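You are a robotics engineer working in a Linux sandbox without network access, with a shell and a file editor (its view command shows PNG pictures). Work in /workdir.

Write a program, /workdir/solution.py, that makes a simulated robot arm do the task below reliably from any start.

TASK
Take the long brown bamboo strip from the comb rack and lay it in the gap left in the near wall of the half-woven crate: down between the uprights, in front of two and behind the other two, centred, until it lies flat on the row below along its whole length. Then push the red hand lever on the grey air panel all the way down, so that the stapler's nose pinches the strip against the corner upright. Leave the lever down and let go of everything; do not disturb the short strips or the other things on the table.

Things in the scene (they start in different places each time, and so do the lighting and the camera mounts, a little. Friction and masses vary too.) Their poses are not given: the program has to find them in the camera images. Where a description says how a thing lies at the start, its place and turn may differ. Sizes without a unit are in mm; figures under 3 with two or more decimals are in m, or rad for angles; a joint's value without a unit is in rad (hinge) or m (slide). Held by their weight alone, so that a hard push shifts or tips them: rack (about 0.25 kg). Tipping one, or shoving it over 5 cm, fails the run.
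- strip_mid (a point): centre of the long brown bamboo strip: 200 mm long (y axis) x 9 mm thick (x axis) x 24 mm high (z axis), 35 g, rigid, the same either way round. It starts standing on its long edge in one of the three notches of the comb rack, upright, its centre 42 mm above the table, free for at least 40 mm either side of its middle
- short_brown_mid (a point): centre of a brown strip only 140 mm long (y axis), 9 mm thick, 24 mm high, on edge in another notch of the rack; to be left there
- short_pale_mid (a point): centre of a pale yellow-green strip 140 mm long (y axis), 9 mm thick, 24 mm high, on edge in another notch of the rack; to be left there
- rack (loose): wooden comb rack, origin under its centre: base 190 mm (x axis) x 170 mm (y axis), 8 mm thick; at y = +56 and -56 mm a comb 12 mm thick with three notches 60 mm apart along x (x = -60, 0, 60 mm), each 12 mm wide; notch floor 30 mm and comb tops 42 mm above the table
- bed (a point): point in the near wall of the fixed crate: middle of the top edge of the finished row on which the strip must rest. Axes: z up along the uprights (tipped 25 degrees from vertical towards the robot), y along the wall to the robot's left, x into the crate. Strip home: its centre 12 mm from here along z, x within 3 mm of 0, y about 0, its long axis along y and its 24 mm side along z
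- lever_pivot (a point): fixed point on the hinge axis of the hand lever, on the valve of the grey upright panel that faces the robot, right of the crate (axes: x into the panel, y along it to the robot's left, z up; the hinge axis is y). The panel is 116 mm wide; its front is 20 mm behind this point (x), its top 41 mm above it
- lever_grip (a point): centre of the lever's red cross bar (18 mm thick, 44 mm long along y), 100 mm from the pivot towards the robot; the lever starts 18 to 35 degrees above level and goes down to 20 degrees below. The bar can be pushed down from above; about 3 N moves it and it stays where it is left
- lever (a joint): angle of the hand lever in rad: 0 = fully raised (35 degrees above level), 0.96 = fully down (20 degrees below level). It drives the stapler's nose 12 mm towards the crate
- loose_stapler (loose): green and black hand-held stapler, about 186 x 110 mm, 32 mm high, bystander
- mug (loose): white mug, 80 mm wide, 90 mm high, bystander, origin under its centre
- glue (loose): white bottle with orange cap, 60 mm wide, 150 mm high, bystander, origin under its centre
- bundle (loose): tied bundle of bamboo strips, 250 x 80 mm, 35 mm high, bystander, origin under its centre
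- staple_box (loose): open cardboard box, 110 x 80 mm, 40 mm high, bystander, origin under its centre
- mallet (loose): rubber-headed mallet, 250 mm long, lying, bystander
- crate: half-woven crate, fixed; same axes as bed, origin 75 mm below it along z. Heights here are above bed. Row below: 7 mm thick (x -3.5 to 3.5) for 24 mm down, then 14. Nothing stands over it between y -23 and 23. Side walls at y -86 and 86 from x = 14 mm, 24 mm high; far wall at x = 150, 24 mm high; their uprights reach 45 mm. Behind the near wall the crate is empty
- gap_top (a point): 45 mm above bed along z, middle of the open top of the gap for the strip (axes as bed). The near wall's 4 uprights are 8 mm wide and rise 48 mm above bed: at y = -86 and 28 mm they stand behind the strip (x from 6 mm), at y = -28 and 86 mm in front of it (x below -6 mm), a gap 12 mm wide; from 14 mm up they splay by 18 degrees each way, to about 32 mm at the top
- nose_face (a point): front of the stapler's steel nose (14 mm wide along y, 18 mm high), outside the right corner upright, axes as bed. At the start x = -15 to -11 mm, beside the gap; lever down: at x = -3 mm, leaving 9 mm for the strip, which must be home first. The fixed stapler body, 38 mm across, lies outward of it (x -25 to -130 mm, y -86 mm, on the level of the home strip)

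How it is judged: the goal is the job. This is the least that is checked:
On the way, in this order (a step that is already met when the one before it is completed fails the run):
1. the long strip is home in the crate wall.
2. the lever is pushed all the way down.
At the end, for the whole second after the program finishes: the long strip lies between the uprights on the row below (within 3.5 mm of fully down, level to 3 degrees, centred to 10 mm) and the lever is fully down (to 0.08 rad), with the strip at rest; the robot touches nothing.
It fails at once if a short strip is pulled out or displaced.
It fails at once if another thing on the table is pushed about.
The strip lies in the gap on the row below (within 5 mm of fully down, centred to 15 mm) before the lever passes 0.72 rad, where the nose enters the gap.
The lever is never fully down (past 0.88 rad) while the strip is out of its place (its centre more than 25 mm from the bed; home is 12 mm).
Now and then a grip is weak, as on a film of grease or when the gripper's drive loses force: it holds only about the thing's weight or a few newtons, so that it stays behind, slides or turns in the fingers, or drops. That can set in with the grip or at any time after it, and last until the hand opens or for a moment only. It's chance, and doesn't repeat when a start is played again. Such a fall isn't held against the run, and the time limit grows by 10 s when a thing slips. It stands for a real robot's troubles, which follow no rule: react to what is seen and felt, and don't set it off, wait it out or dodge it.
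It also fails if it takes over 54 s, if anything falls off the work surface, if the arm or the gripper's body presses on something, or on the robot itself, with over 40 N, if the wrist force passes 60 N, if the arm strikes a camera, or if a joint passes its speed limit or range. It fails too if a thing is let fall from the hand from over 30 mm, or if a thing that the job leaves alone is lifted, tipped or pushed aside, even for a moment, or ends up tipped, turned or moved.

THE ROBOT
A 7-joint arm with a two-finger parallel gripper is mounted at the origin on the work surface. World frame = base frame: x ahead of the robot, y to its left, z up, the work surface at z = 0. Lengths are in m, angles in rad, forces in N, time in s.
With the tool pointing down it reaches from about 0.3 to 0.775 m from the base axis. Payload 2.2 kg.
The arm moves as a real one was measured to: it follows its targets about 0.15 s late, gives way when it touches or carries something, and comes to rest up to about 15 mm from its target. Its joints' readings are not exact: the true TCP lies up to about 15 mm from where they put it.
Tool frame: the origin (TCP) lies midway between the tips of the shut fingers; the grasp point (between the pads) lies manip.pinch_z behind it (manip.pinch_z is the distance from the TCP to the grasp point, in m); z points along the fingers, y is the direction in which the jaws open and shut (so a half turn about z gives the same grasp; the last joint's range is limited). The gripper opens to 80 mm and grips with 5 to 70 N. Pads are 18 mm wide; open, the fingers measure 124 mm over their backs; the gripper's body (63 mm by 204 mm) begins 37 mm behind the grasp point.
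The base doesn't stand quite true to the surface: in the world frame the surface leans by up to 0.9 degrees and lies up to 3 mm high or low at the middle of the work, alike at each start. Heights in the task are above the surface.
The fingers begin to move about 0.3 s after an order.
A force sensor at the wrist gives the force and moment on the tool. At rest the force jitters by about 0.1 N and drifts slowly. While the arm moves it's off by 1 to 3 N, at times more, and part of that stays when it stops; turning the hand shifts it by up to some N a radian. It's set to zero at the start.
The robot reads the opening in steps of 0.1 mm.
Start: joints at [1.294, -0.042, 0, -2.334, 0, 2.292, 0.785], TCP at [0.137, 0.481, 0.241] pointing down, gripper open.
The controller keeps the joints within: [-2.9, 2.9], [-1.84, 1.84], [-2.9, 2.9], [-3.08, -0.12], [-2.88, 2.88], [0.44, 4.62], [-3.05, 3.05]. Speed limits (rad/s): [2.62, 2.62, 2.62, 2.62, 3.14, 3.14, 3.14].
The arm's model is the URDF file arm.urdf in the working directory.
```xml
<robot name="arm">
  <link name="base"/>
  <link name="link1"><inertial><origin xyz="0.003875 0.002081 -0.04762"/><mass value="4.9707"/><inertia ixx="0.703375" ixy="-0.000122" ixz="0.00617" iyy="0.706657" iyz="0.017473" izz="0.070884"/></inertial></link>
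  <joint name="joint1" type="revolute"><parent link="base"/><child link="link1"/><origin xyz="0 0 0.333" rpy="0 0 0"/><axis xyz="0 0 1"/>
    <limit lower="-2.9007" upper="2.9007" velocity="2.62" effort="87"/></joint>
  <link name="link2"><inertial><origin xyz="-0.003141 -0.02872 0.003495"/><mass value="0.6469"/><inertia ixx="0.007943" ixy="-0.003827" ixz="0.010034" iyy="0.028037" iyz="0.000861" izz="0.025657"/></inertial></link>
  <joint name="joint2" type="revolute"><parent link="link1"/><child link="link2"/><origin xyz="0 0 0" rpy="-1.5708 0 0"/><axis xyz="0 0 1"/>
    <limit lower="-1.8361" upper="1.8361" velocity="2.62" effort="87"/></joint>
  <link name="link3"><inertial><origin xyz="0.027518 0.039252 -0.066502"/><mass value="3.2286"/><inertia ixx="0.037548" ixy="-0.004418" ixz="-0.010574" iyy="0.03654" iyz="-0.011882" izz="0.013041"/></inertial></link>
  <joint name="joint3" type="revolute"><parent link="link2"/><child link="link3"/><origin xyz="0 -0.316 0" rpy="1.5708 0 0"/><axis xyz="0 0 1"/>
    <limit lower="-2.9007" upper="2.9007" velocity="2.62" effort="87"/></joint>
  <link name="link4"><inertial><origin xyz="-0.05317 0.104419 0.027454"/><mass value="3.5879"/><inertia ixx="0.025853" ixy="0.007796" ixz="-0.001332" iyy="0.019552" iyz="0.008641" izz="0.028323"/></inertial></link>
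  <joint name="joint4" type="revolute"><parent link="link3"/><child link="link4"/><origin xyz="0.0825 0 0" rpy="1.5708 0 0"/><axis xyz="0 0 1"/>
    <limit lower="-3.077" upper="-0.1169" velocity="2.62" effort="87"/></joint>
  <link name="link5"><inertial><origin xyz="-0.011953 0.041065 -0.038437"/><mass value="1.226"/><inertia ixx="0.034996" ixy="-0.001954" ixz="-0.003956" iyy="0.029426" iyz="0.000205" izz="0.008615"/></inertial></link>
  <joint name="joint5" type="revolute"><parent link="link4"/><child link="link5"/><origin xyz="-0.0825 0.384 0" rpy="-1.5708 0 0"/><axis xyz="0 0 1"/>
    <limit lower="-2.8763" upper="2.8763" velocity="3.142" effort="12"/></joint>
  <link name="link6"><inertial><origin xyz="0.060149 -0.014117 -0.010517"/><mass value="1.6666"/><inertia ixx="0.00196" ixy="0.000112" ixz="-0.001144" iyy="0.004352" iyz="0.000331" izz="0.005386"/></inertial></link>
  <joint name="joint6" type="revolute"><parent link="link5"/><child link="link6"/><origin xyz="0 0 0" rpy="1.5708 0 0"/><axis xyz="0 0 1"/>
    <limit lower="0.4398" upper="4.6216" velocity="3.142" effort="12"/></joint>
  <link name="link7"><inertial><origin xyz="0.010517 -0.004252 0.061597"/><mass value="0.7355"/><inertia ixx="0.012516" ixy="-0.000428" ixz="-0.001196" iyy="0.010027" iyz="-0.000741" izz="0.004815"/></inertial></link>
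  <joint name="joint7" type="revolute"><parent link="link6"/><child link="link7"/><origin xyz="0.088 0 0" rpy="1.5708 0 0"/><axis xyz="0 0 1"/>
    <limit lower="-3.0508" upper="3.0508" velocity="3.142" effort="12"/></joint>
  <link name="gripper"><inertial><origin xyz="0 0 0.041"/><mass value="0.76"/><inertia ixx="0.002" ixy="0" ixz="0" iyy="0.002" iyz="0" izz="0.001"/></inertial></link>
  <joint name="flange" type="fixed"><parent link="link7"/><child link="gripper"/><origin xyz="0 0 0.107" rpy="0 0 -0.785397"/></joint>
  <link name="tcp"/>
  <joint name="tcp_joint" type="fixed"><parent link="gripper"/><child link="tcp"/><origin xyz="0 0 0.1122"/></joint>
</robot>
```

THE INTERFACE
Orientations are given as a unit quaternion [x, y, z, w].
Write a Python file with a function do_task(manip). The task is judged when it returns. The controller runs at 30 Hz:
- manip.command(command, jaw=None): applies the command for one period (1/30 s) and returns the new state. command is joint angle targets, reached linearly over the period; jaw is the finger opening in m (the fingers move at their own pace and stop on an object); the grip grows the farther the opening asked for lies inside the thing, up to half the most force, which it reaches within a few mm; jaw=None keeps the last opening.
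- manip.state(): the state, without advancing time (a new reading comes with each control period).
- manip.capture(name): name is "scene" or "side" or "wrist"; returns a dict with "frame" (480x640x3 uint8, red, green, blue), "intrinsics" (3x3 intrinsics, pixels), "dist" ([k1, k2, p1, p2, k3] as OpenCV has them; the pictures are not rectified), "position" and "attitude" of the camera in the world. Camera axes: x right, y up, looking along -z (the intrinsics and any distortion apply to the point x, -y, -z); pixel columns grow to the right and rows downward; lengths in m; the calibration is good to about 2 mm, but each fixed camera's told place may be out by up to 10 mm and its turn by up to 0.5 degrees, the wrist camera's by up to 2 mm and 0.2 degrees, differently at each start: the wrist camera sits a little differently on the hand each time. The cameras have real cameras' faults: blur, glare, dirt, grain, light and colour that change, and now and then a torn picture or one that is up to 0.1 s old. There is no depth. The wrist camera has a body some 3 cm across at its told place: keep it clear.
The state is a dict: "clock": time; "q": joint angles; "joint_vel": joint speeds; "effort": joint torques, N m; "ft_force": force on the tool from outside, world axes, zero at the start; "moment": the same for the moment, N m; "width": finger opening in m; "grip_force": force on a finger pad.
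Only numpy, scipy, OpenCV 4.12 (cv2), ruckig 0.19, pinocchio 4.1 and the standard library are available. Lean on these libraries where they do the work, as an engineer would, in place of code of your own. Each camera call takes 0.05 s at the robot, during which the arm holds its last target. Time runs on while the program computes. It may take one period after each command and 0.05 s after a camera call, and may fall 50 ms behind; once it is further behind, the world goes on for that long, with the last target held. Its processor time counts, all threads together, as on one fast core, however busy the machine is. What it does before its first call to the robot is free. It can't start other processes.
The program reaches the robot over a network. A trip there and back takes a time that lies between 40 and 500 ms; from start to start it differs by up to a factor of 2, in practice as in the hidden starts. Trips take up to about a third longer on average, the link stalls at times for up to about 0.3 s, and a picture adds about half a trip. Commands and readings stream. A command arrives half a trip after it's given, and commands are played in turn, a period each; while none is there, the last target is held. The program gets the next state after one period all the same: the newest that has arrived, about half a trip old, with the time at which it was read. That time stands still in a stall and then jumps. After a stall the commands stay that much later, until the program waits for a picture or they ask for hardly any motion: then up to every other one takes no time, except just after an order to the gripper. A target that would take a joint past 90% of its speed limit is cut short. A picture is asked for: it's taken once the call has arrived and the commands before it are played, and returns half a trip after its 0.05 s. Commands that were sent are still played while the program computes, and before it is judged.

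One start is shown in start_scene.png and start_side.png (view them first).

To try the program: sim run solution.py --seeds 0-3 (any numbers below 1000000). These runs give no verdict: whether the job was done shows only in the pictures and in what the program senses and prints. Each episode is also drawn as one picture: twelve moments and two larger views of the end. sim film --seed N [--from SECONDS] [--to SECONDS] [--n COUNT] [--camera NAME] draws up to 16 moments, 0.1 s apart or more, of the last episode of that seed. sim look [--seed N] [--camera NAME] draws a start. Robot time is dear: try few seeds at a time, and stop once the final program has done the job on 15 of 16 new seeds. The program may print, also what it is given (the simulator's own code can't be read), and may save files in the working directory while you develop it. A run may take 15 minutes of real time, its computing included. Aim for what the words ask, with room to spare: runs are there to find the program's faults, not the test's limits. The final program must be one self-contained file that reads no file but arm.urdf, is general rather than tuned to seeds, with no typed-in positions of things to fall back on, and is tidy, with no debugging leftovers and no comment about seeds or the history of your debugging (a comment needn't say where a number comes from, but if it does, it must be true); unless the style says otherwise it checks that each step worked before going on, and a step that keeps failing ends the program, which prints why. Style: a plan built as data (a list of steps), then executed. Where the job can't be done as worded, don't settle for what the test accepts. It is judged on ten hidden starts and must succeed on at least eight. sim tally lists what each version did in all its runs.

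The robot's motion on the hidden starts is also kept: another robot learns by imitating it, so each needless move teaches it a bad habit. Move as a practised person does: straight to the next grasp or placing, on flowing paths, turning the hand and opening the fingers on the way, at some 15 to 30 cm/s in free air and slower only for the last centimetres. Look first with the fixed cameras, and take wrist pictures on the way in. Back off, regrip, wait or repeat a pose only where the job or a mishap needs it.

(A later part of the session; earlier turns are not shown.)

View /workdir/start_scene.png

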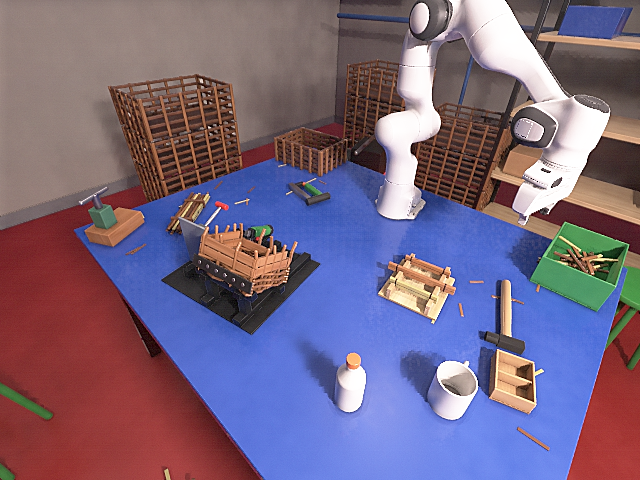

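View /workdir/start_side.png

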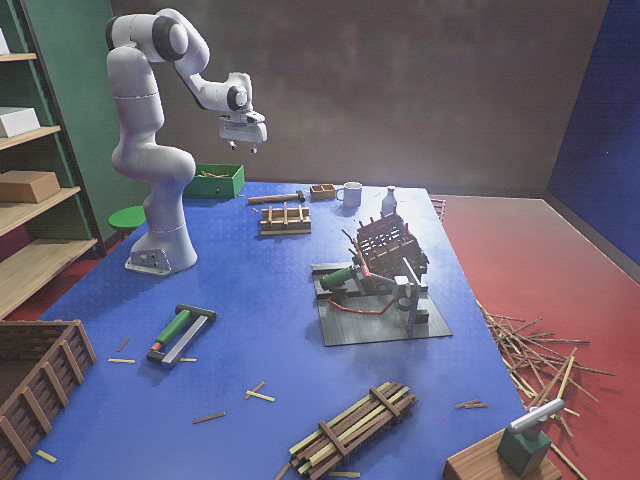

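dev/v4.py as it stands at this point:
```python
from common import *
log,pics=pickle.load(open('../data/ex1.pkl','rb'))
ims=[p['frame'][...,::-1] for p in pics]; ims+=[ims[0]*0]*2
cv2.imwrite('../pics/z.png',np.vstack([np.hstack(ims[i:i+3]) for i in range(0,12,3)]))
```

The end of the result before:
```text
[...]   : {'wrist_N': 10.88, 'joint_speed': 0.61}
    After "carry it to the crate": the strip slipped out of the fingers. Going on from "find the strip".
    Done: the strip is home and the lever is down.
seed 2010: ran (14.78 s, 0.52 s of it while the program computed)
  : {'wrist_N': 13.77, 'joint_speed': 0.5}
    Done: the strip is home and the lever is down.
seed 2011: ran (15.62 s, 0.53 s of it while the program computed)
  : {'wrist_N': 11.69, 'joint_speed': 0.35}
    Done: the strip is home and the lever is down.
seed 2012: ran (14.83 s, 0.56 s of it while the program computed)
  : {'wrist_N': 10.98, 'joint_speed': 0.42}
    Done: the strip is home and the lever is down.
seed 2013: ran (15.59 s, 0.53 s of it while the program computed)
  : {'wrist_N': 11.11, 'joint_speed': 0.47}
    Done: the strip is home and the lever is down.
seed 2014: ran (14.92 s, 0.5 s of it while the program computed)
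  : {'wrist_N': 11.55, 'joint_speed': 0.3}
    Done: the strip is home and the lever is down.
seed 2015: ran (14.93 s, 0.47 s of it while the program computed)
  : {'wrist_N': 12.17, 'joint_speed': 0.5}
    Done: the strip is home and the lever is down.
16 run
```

```bash
cd /workdir; python3 - <<'E'
import cv2,numpy as np,glob,re,subprocess
T={int(a):float(b) for a,b in re.findall(r'seed (\d+): ran \(([\d.]+)',open('data/final.txt').read())}
A=[];B=[]
for s,t in T.items():
    im=cv2.imread(sorted(glob.glob('pics/film_*_%d.png'%s))[-1])
    o=subprocess.run('sim film --seed %d --from %.2f --to %.2f --n 2 --camera wrist'%(s,t-5.0,t-4.8),shell=True,capture_output=True,text=True).stdout
    w=cv2.imread(o.split()[-1]);h=w.shape[0];w=cv2.resize(w[:,:h*4//3],(320,240))
    a=np.hstack([w,cv2.resize(im[850:1030,820:1060],(320,240))]);cv2.putText(a,str(s),(5,232),0,.7,(0,255,255),2);A.append(a)
    f,l=im[:225,:300],im[450:675,900:];B.append(np.hstack([l[70:,40:],np.clip(cv2.absdiff(f,l)[70:,40:].astype(int)*3,0,255).astype(np.uint8)]))
A+=[A[0]*0]*2
cv2.imwrite('pics/z.png',np.vstack([np.hstack(A[i:i+3]) for i in range(0,18,3)]));cv2.imwrite('pics/y.png',np.vstack([np.hstack(B[i:i+4]) for i in range(0,16,4)]))
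E
ls pics/film_*_2009.png
```

View /workdir/pics/z.png

View /workdir/pics/y.png

```text
pics/film_72_2009.png
```

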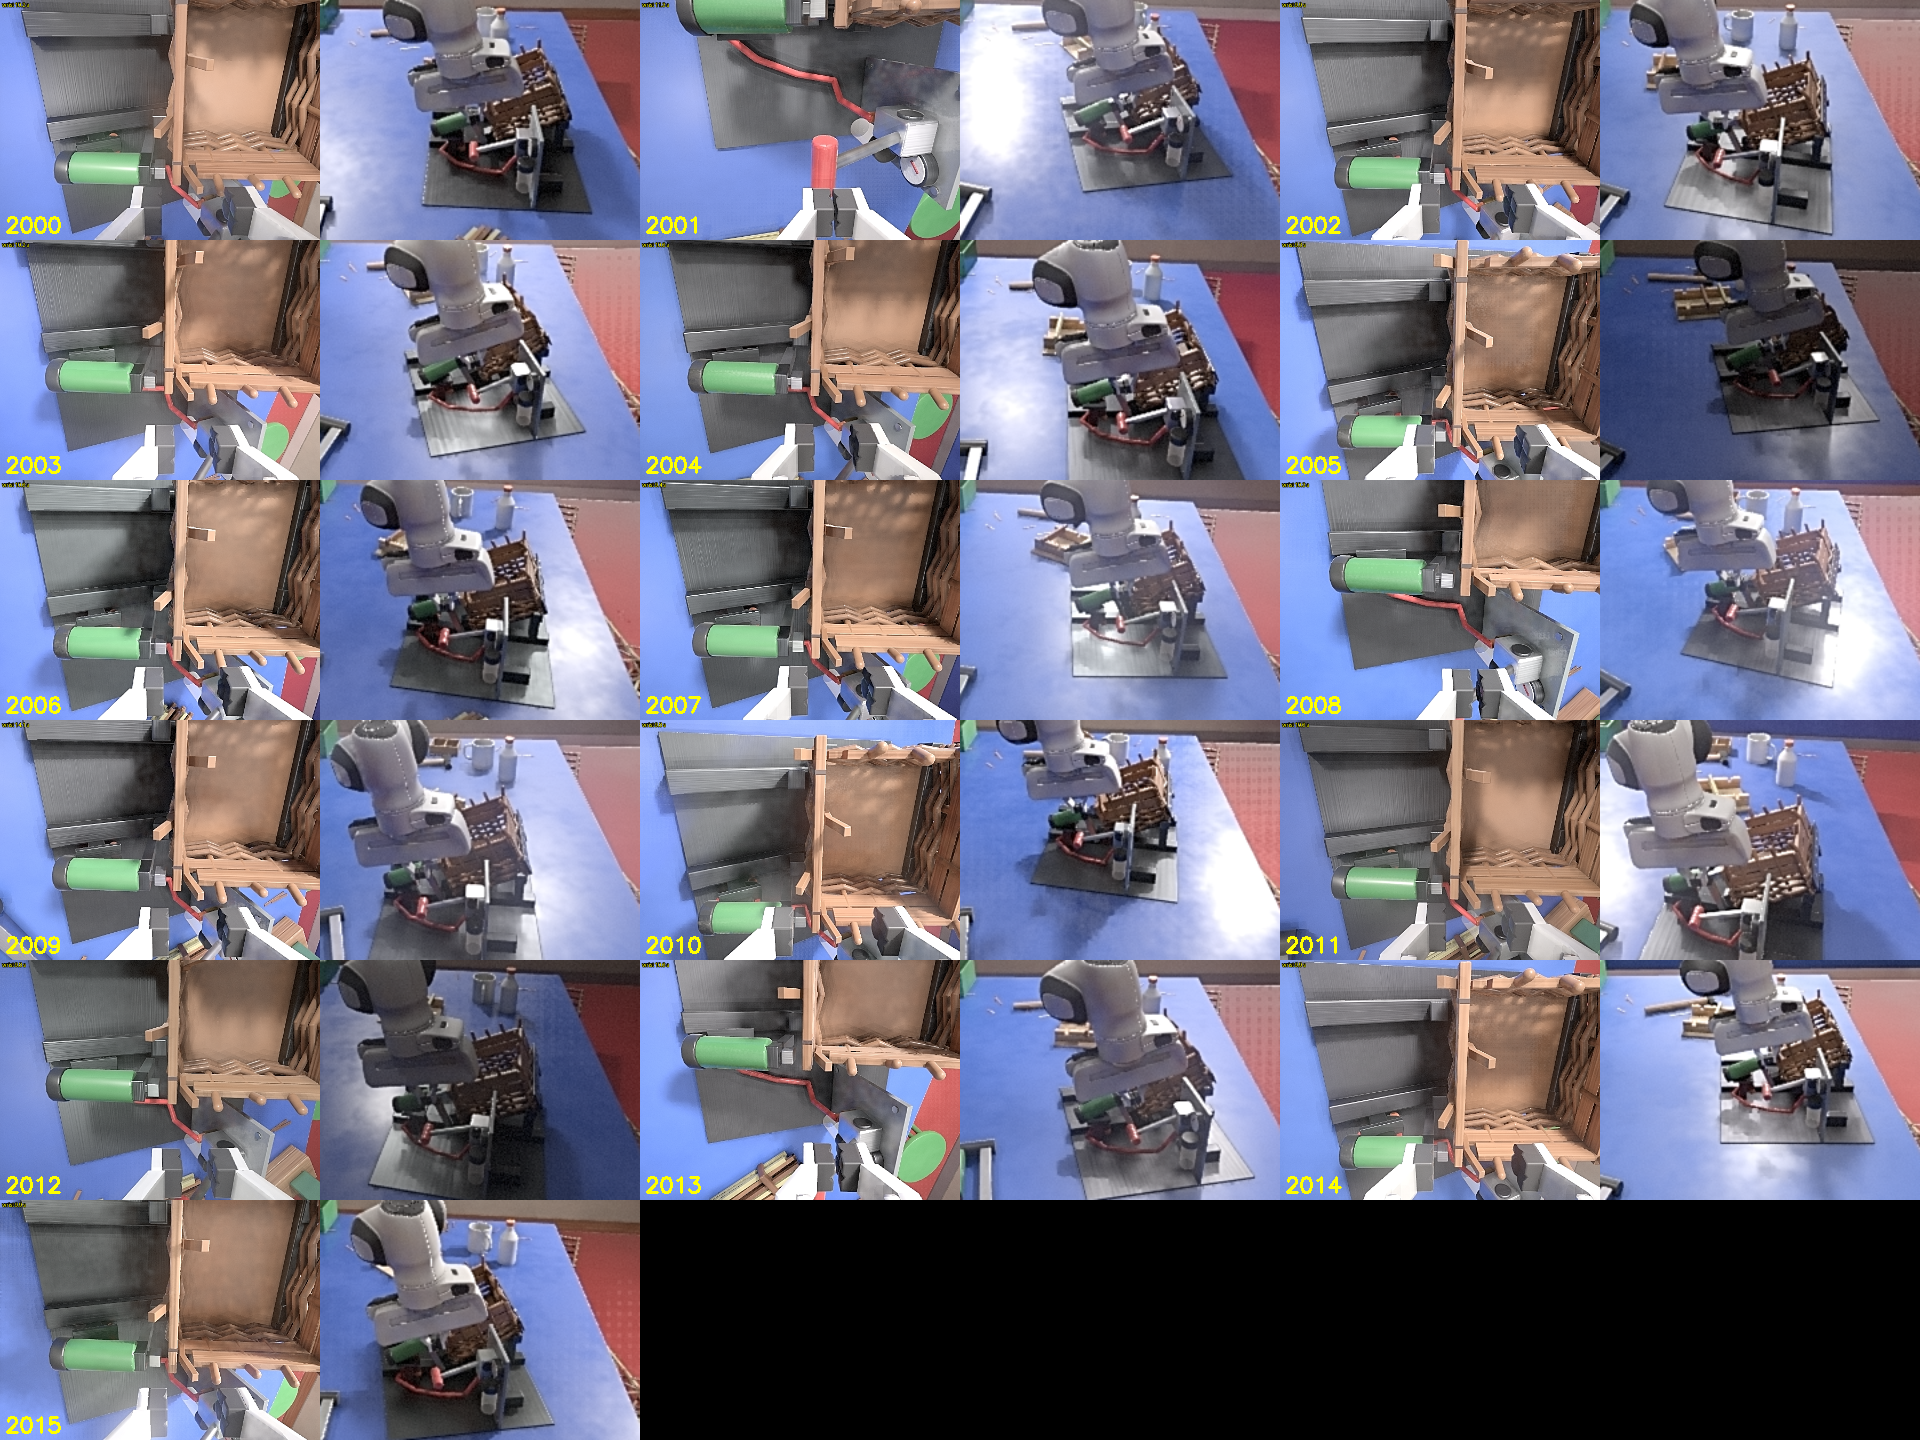

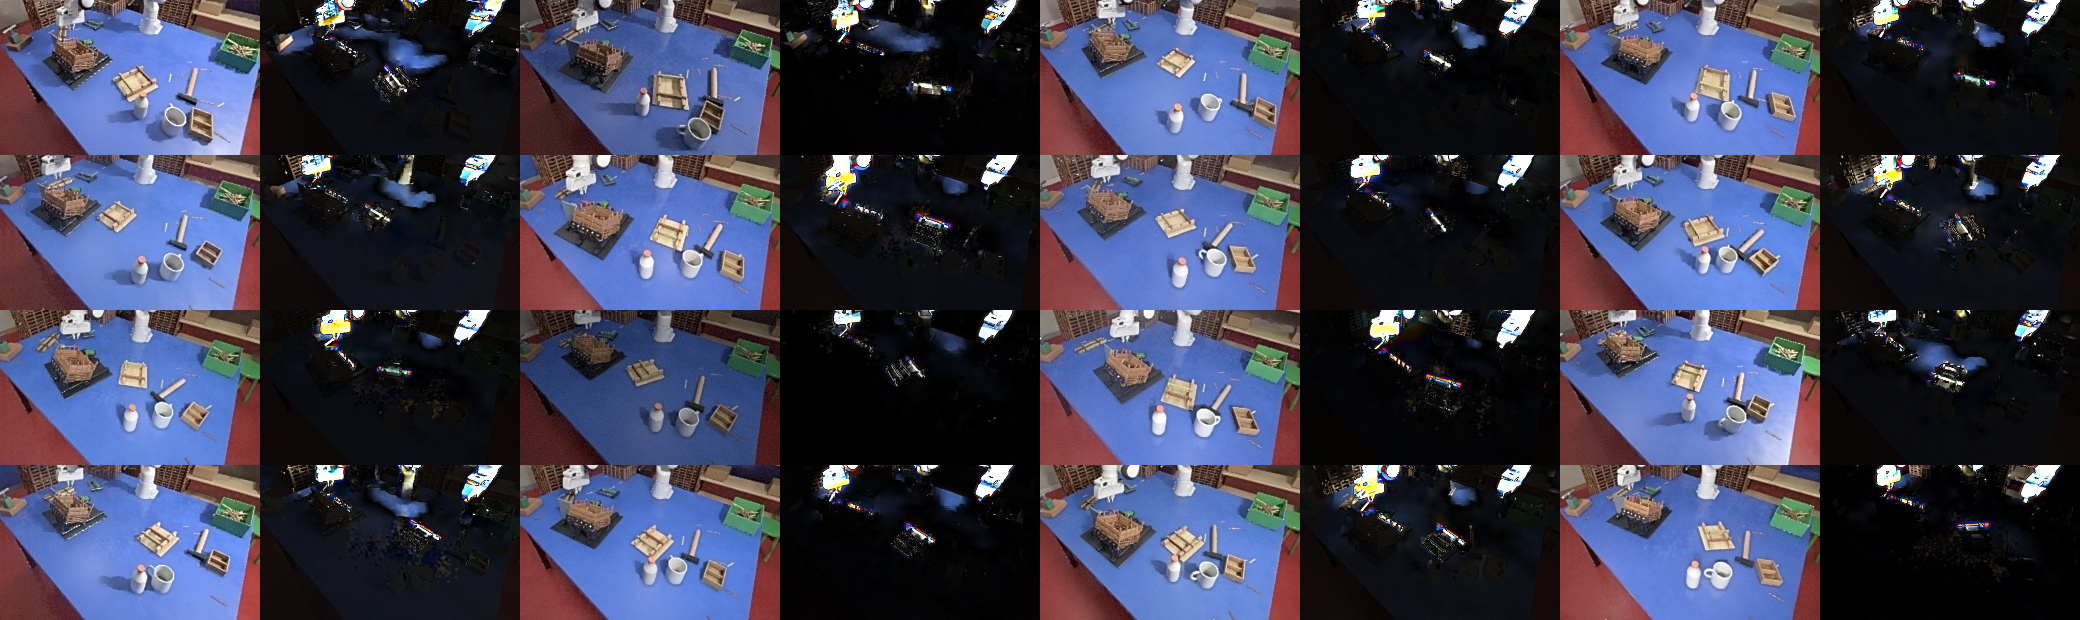

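```bash
cd /workdir; cat > dev/nudge.py <<'E'
import cv2,numpy as np,subprocess,sys
def fr(s,a,b):
    o=subprocess.run('sim film --seed %d --from %.2f --to %.2f --n 2 --camera scene'%(s,a,b),shell=True,capture_output=True,text=True).stdout
    w=cv2.imread(o.split()[-1]);W=w.shape[0]*4//3;return w[:,:W],w[:,W:2*W]
for s in map(int,sys.argv[1:]):
    a,b=fr(s,0,13);k=a.shape[1]/640;f=b.astype(int);m=np.uint8((f[...,1]>f[...,0]+5)&(f[...,2]>f[...,0]+20));m[:int(225*k)]=0;m[:,:int(300*k)]=0;m[:,int(500*k):]=0
    m=cv2.morphologyEx(cv2.morphologyEx(m,cv2.MORPH_CLOSE,np.ones((3,3))),cv2.MORPH_OPEN,np.ones((15,15)));n,l,st,c=cv2.connectedComponentsWithStats(m);m=cv2.dilate(np.uint8(l==1+st[1:,4].argmax()),np.ones((15,15)))
    g,h=(cv2.cvtColor(x,cv2.COLOR_BGR2GRAY) for x in (b,a));p=cv2.goodFeaturesToTrack(g,60,.03,3,mask=m);q,ok,e=cv2.calcOpticalFlowPyrLK(g,h,p,None,winSize=(9,9),maxLevel=0)
    d=(q-p)[:,0][e[:,0]<np.percentile(e,60)];print(s,a.shape[1],'rack shift mm ~',np.linalg.norm(np.median(d,0)*[2.8,3.8]/k).round(1))
E
python3 dev/nudge.py $(seq 2000 2015) | paste - - - -; cp $(sim film --seed 2011 --from 3.3 --to 4.8 --n 16 --camera wrist | awk '{print $2}') pics/y.png
```

View /workdir/pics/y.png

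View /workdir/pics/film_72_2009.png

```text
2000 600 rack shift mm ~ 1.5	2001 600 rack shift mm ~ 0.0	2002 600 rack shift mm ~ 0.2	2003 600 rack shift mm ~ 0.0
2004 600 rack shift mm ~ 0.1	2005 600 rack shift mm ~ 1.8	2006 600 rack shift mm ~ 0.3	2007 600 rack shift mm ~ 2.5
2008 600 rack shift mm ~ 0.2	2009 600 rack shift mm ~ 4.1	2010 600 rack shift mm ~ 0.5	2011 600 rack shift mm ~ 0.4
2012 600 rack shift mm ~ 1.0	2013 600 rack shift mm ~ 1.3	2014 600 rack shift mm ~ 1.8	2015 600 rack shift mm ~ 0.0
```

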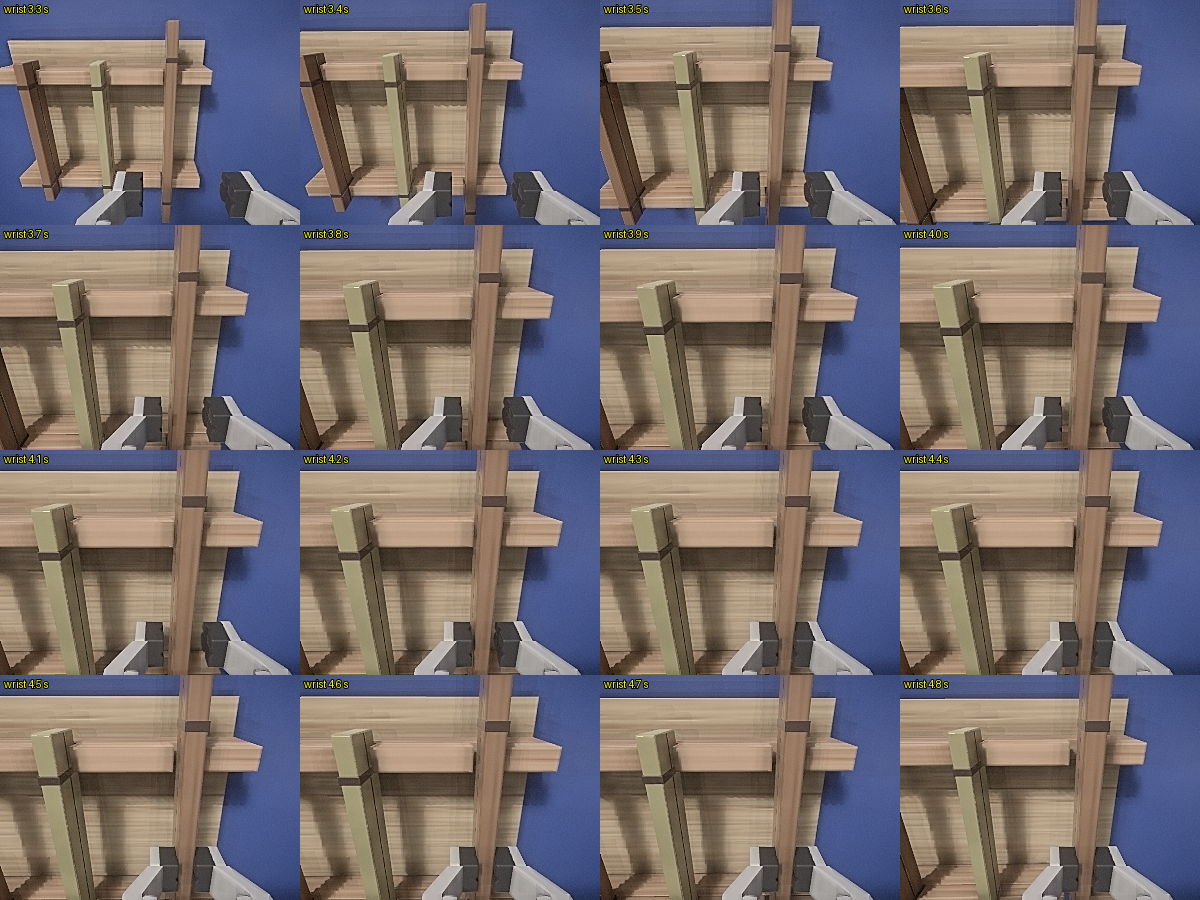

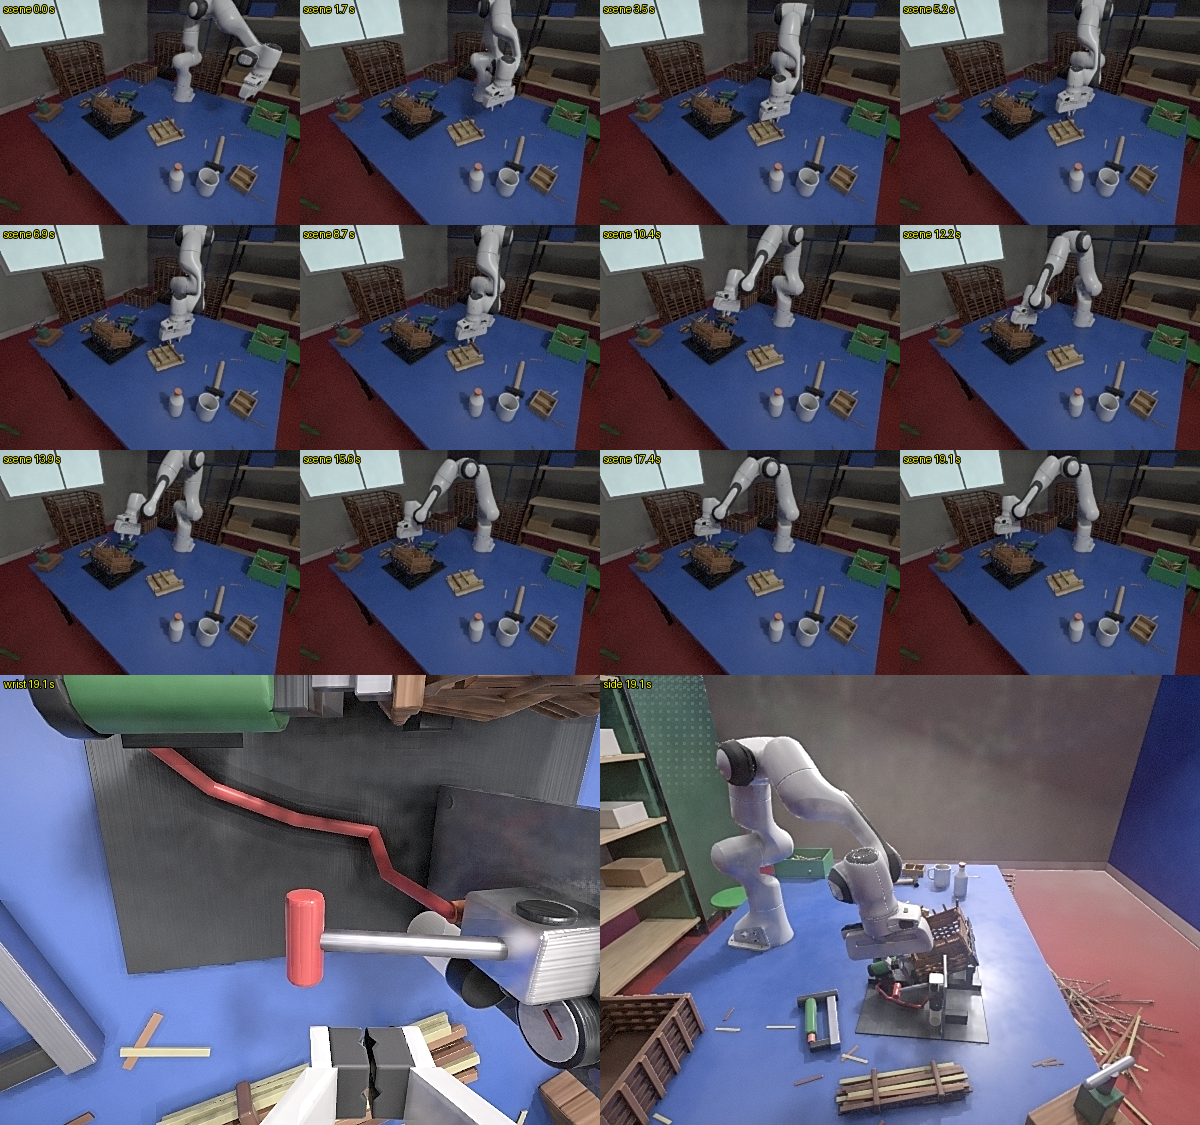

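```bash
cd /workdir; python3 - <<'E'
import ast,re
s=open('solution.py').read();t=ast.parse(s)
names={n.name for n in ast.walk(t) if isinstance(n,(ast.FunctionDef,ast.ClassDef))}|{n.id for n in ast.walk(t) if isinstance(n,ast.Name) and isinstance(n.ctx,ast.Store)}
print('unused:',[n for n in names if len(re.findall(r'\b%s\b'%n,s))<2]);print(len(s.splitlines()),'lines')
E
grep -nE "^import|^from|print\(|open\(|pickle|urdf" solution.py; grep -n "#" solution.py | grep -v -- "-----" | cut -c1-125; sim tally | tail -4; rm -rf data/*.pkl dev/__pycache__
```

```text
unused: ['do_task']
1160 lines
8:import itertools
9:from collections import Counter, deque, namedtuple
10:from functools import cached_property
12:import cv2
13:import numpy as np
14:import pinocchio as pin
15:from scipy.spatial.transform import Rotation
610:        self.model = pin.buildModelFromUrdf('arm.urdf')
1156:                print(f'Giving up after {TRIES} tries of "{step.name}": {reason}.')
1158:            print(f'After "{step.name}": {reason}. Going on from "{back}".')
1160:    print('Done: the strip is home and the lever is down.')
52:# Colours as (red - blue, red - green) contrasts, which change little with the light.
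56:Box = namedtuple('Box', 'pose half colour sharp')  # sharp: its edges can be fitted
70:BAND = 72  # mm from the long strip's middle to each of its two dark bands
97:# The station is the plate with the crate, the stapler and the air panel on it.
98:# Its frame has the origin of the bed, and z vertical.
118:# Room taken by parts that are not drawn: the other uprights, the whole stapler, the lever.
135:        box((63, 99), (-35, 1), (-110, -74), GREY)]  # the gripper's body and the camera
198:        self.hand = list(hand)  # boxes of the hand, which hide what lies behind them
250:        patch[reddish(patch)] = BLUE  # the floor is background, like the table
593:FAST, BRISK, SLOW, CREEP = .27, .15, .04, .025  # m/s
594:TURN_SPEED = 1.0  # rad/s
595:KNOCK = 28  # N: more than any step of the job needs
601:    # The drives act as springs and dampers, in the joints and at the flange, against friction.
606:    POSTURE = np.array([0, 0, 3, 0, 1, 0, 0])  # how much each joint is drawn towards zero
607:    DELAY = 5  # periods from a command to the reading that shows it
618:        self.trim = np.zeros(7)  # learnt torque that takes out the lasting error
619:        self.rub = np.zeros(7)  # torque now spent on friction
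620:        self.backlog = 0  # periods by which stalls of the link have made the commands late
671:        # The delay varies, so the error means little while the arm moves fast.
744:DOWN = frame(roll=np.pi, yaw=np.pi / 2)  # tool on a thing: jaws along its x, camera over its +y
745:GRIP = shift(z=-3) @ DOWN  # tool on the strip's centre
748:SHUT, EMPTY = 2 * MM, 5 * MM  # the opening ordered to grip, and below which nothing is held
749:# How far a pose may be out, in mm and degrees.
752:# How the strip is handled, by the way it lies: its width in the jaws, the tool's pose for a
753:# look at the gap, and its own poses above the gap and at release, all in the station's frame.
756:# A strip that fell flat cannot be stood up by the hand alone. It is set aslant between
757:# the splayed uprights, which turn it upright as it slides down.
788:        self.tints = None  # of the rack and the strip, once the wrist camera has seen them
789:        self.strip = None  # its pose, from when it is seen until it is touched
791:        self.last_held = None  # the tool's pose when it last had the strip
849:        if miss > 15 * MM:  # the bar is hidden: sweep the whole of its travel
873:        if self.station_spread is ROUGH:  # much of the error found here also holds at the crate
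909:            if score < .45:  # glare can hide the bands; then what was felt decides
978:        if in_gap:  # whichever way it leans: square to the wall, between two uprights
986:        if not self.held_by_end:  # the jaws square the strip, and must fit between the uprights
990:        if self.handling is FLAT and not in_gap:  # feel for what it lies on, and grip just above that
1032:        # Be above the crate's uprights before the strip's leading end gets there.
1121:# A step runs if `needed`. The plan goes on from `on_failure` if it fails, and otherwise
1122:# from `then` if that is given, or else from the next step.
version 18, dev/try.py: 1 runs, on seeds 15; peak wrist force 3 N, highest fall 125 mm, largest shift of a thing to be left alone 0 mm
version 19, dev/try.py: 1 runs, on seeds 18; peak wrist force 24 N, highest fall 77 mm, largest shift of a thing to be left alone 2 mm
version 20, dev/try.py: 8 runs, on seeds 100-107; peak wrist force 19 N, highest fall 0 mm, largest shift of a thing to be left alone 2 mm
version 21, solution.py as it stands: 16 runs, on seeds 2000-2015; peak wrist force 16 N, highest fall 0 mm, largest shift of a thing to be left alone 4 mm
```

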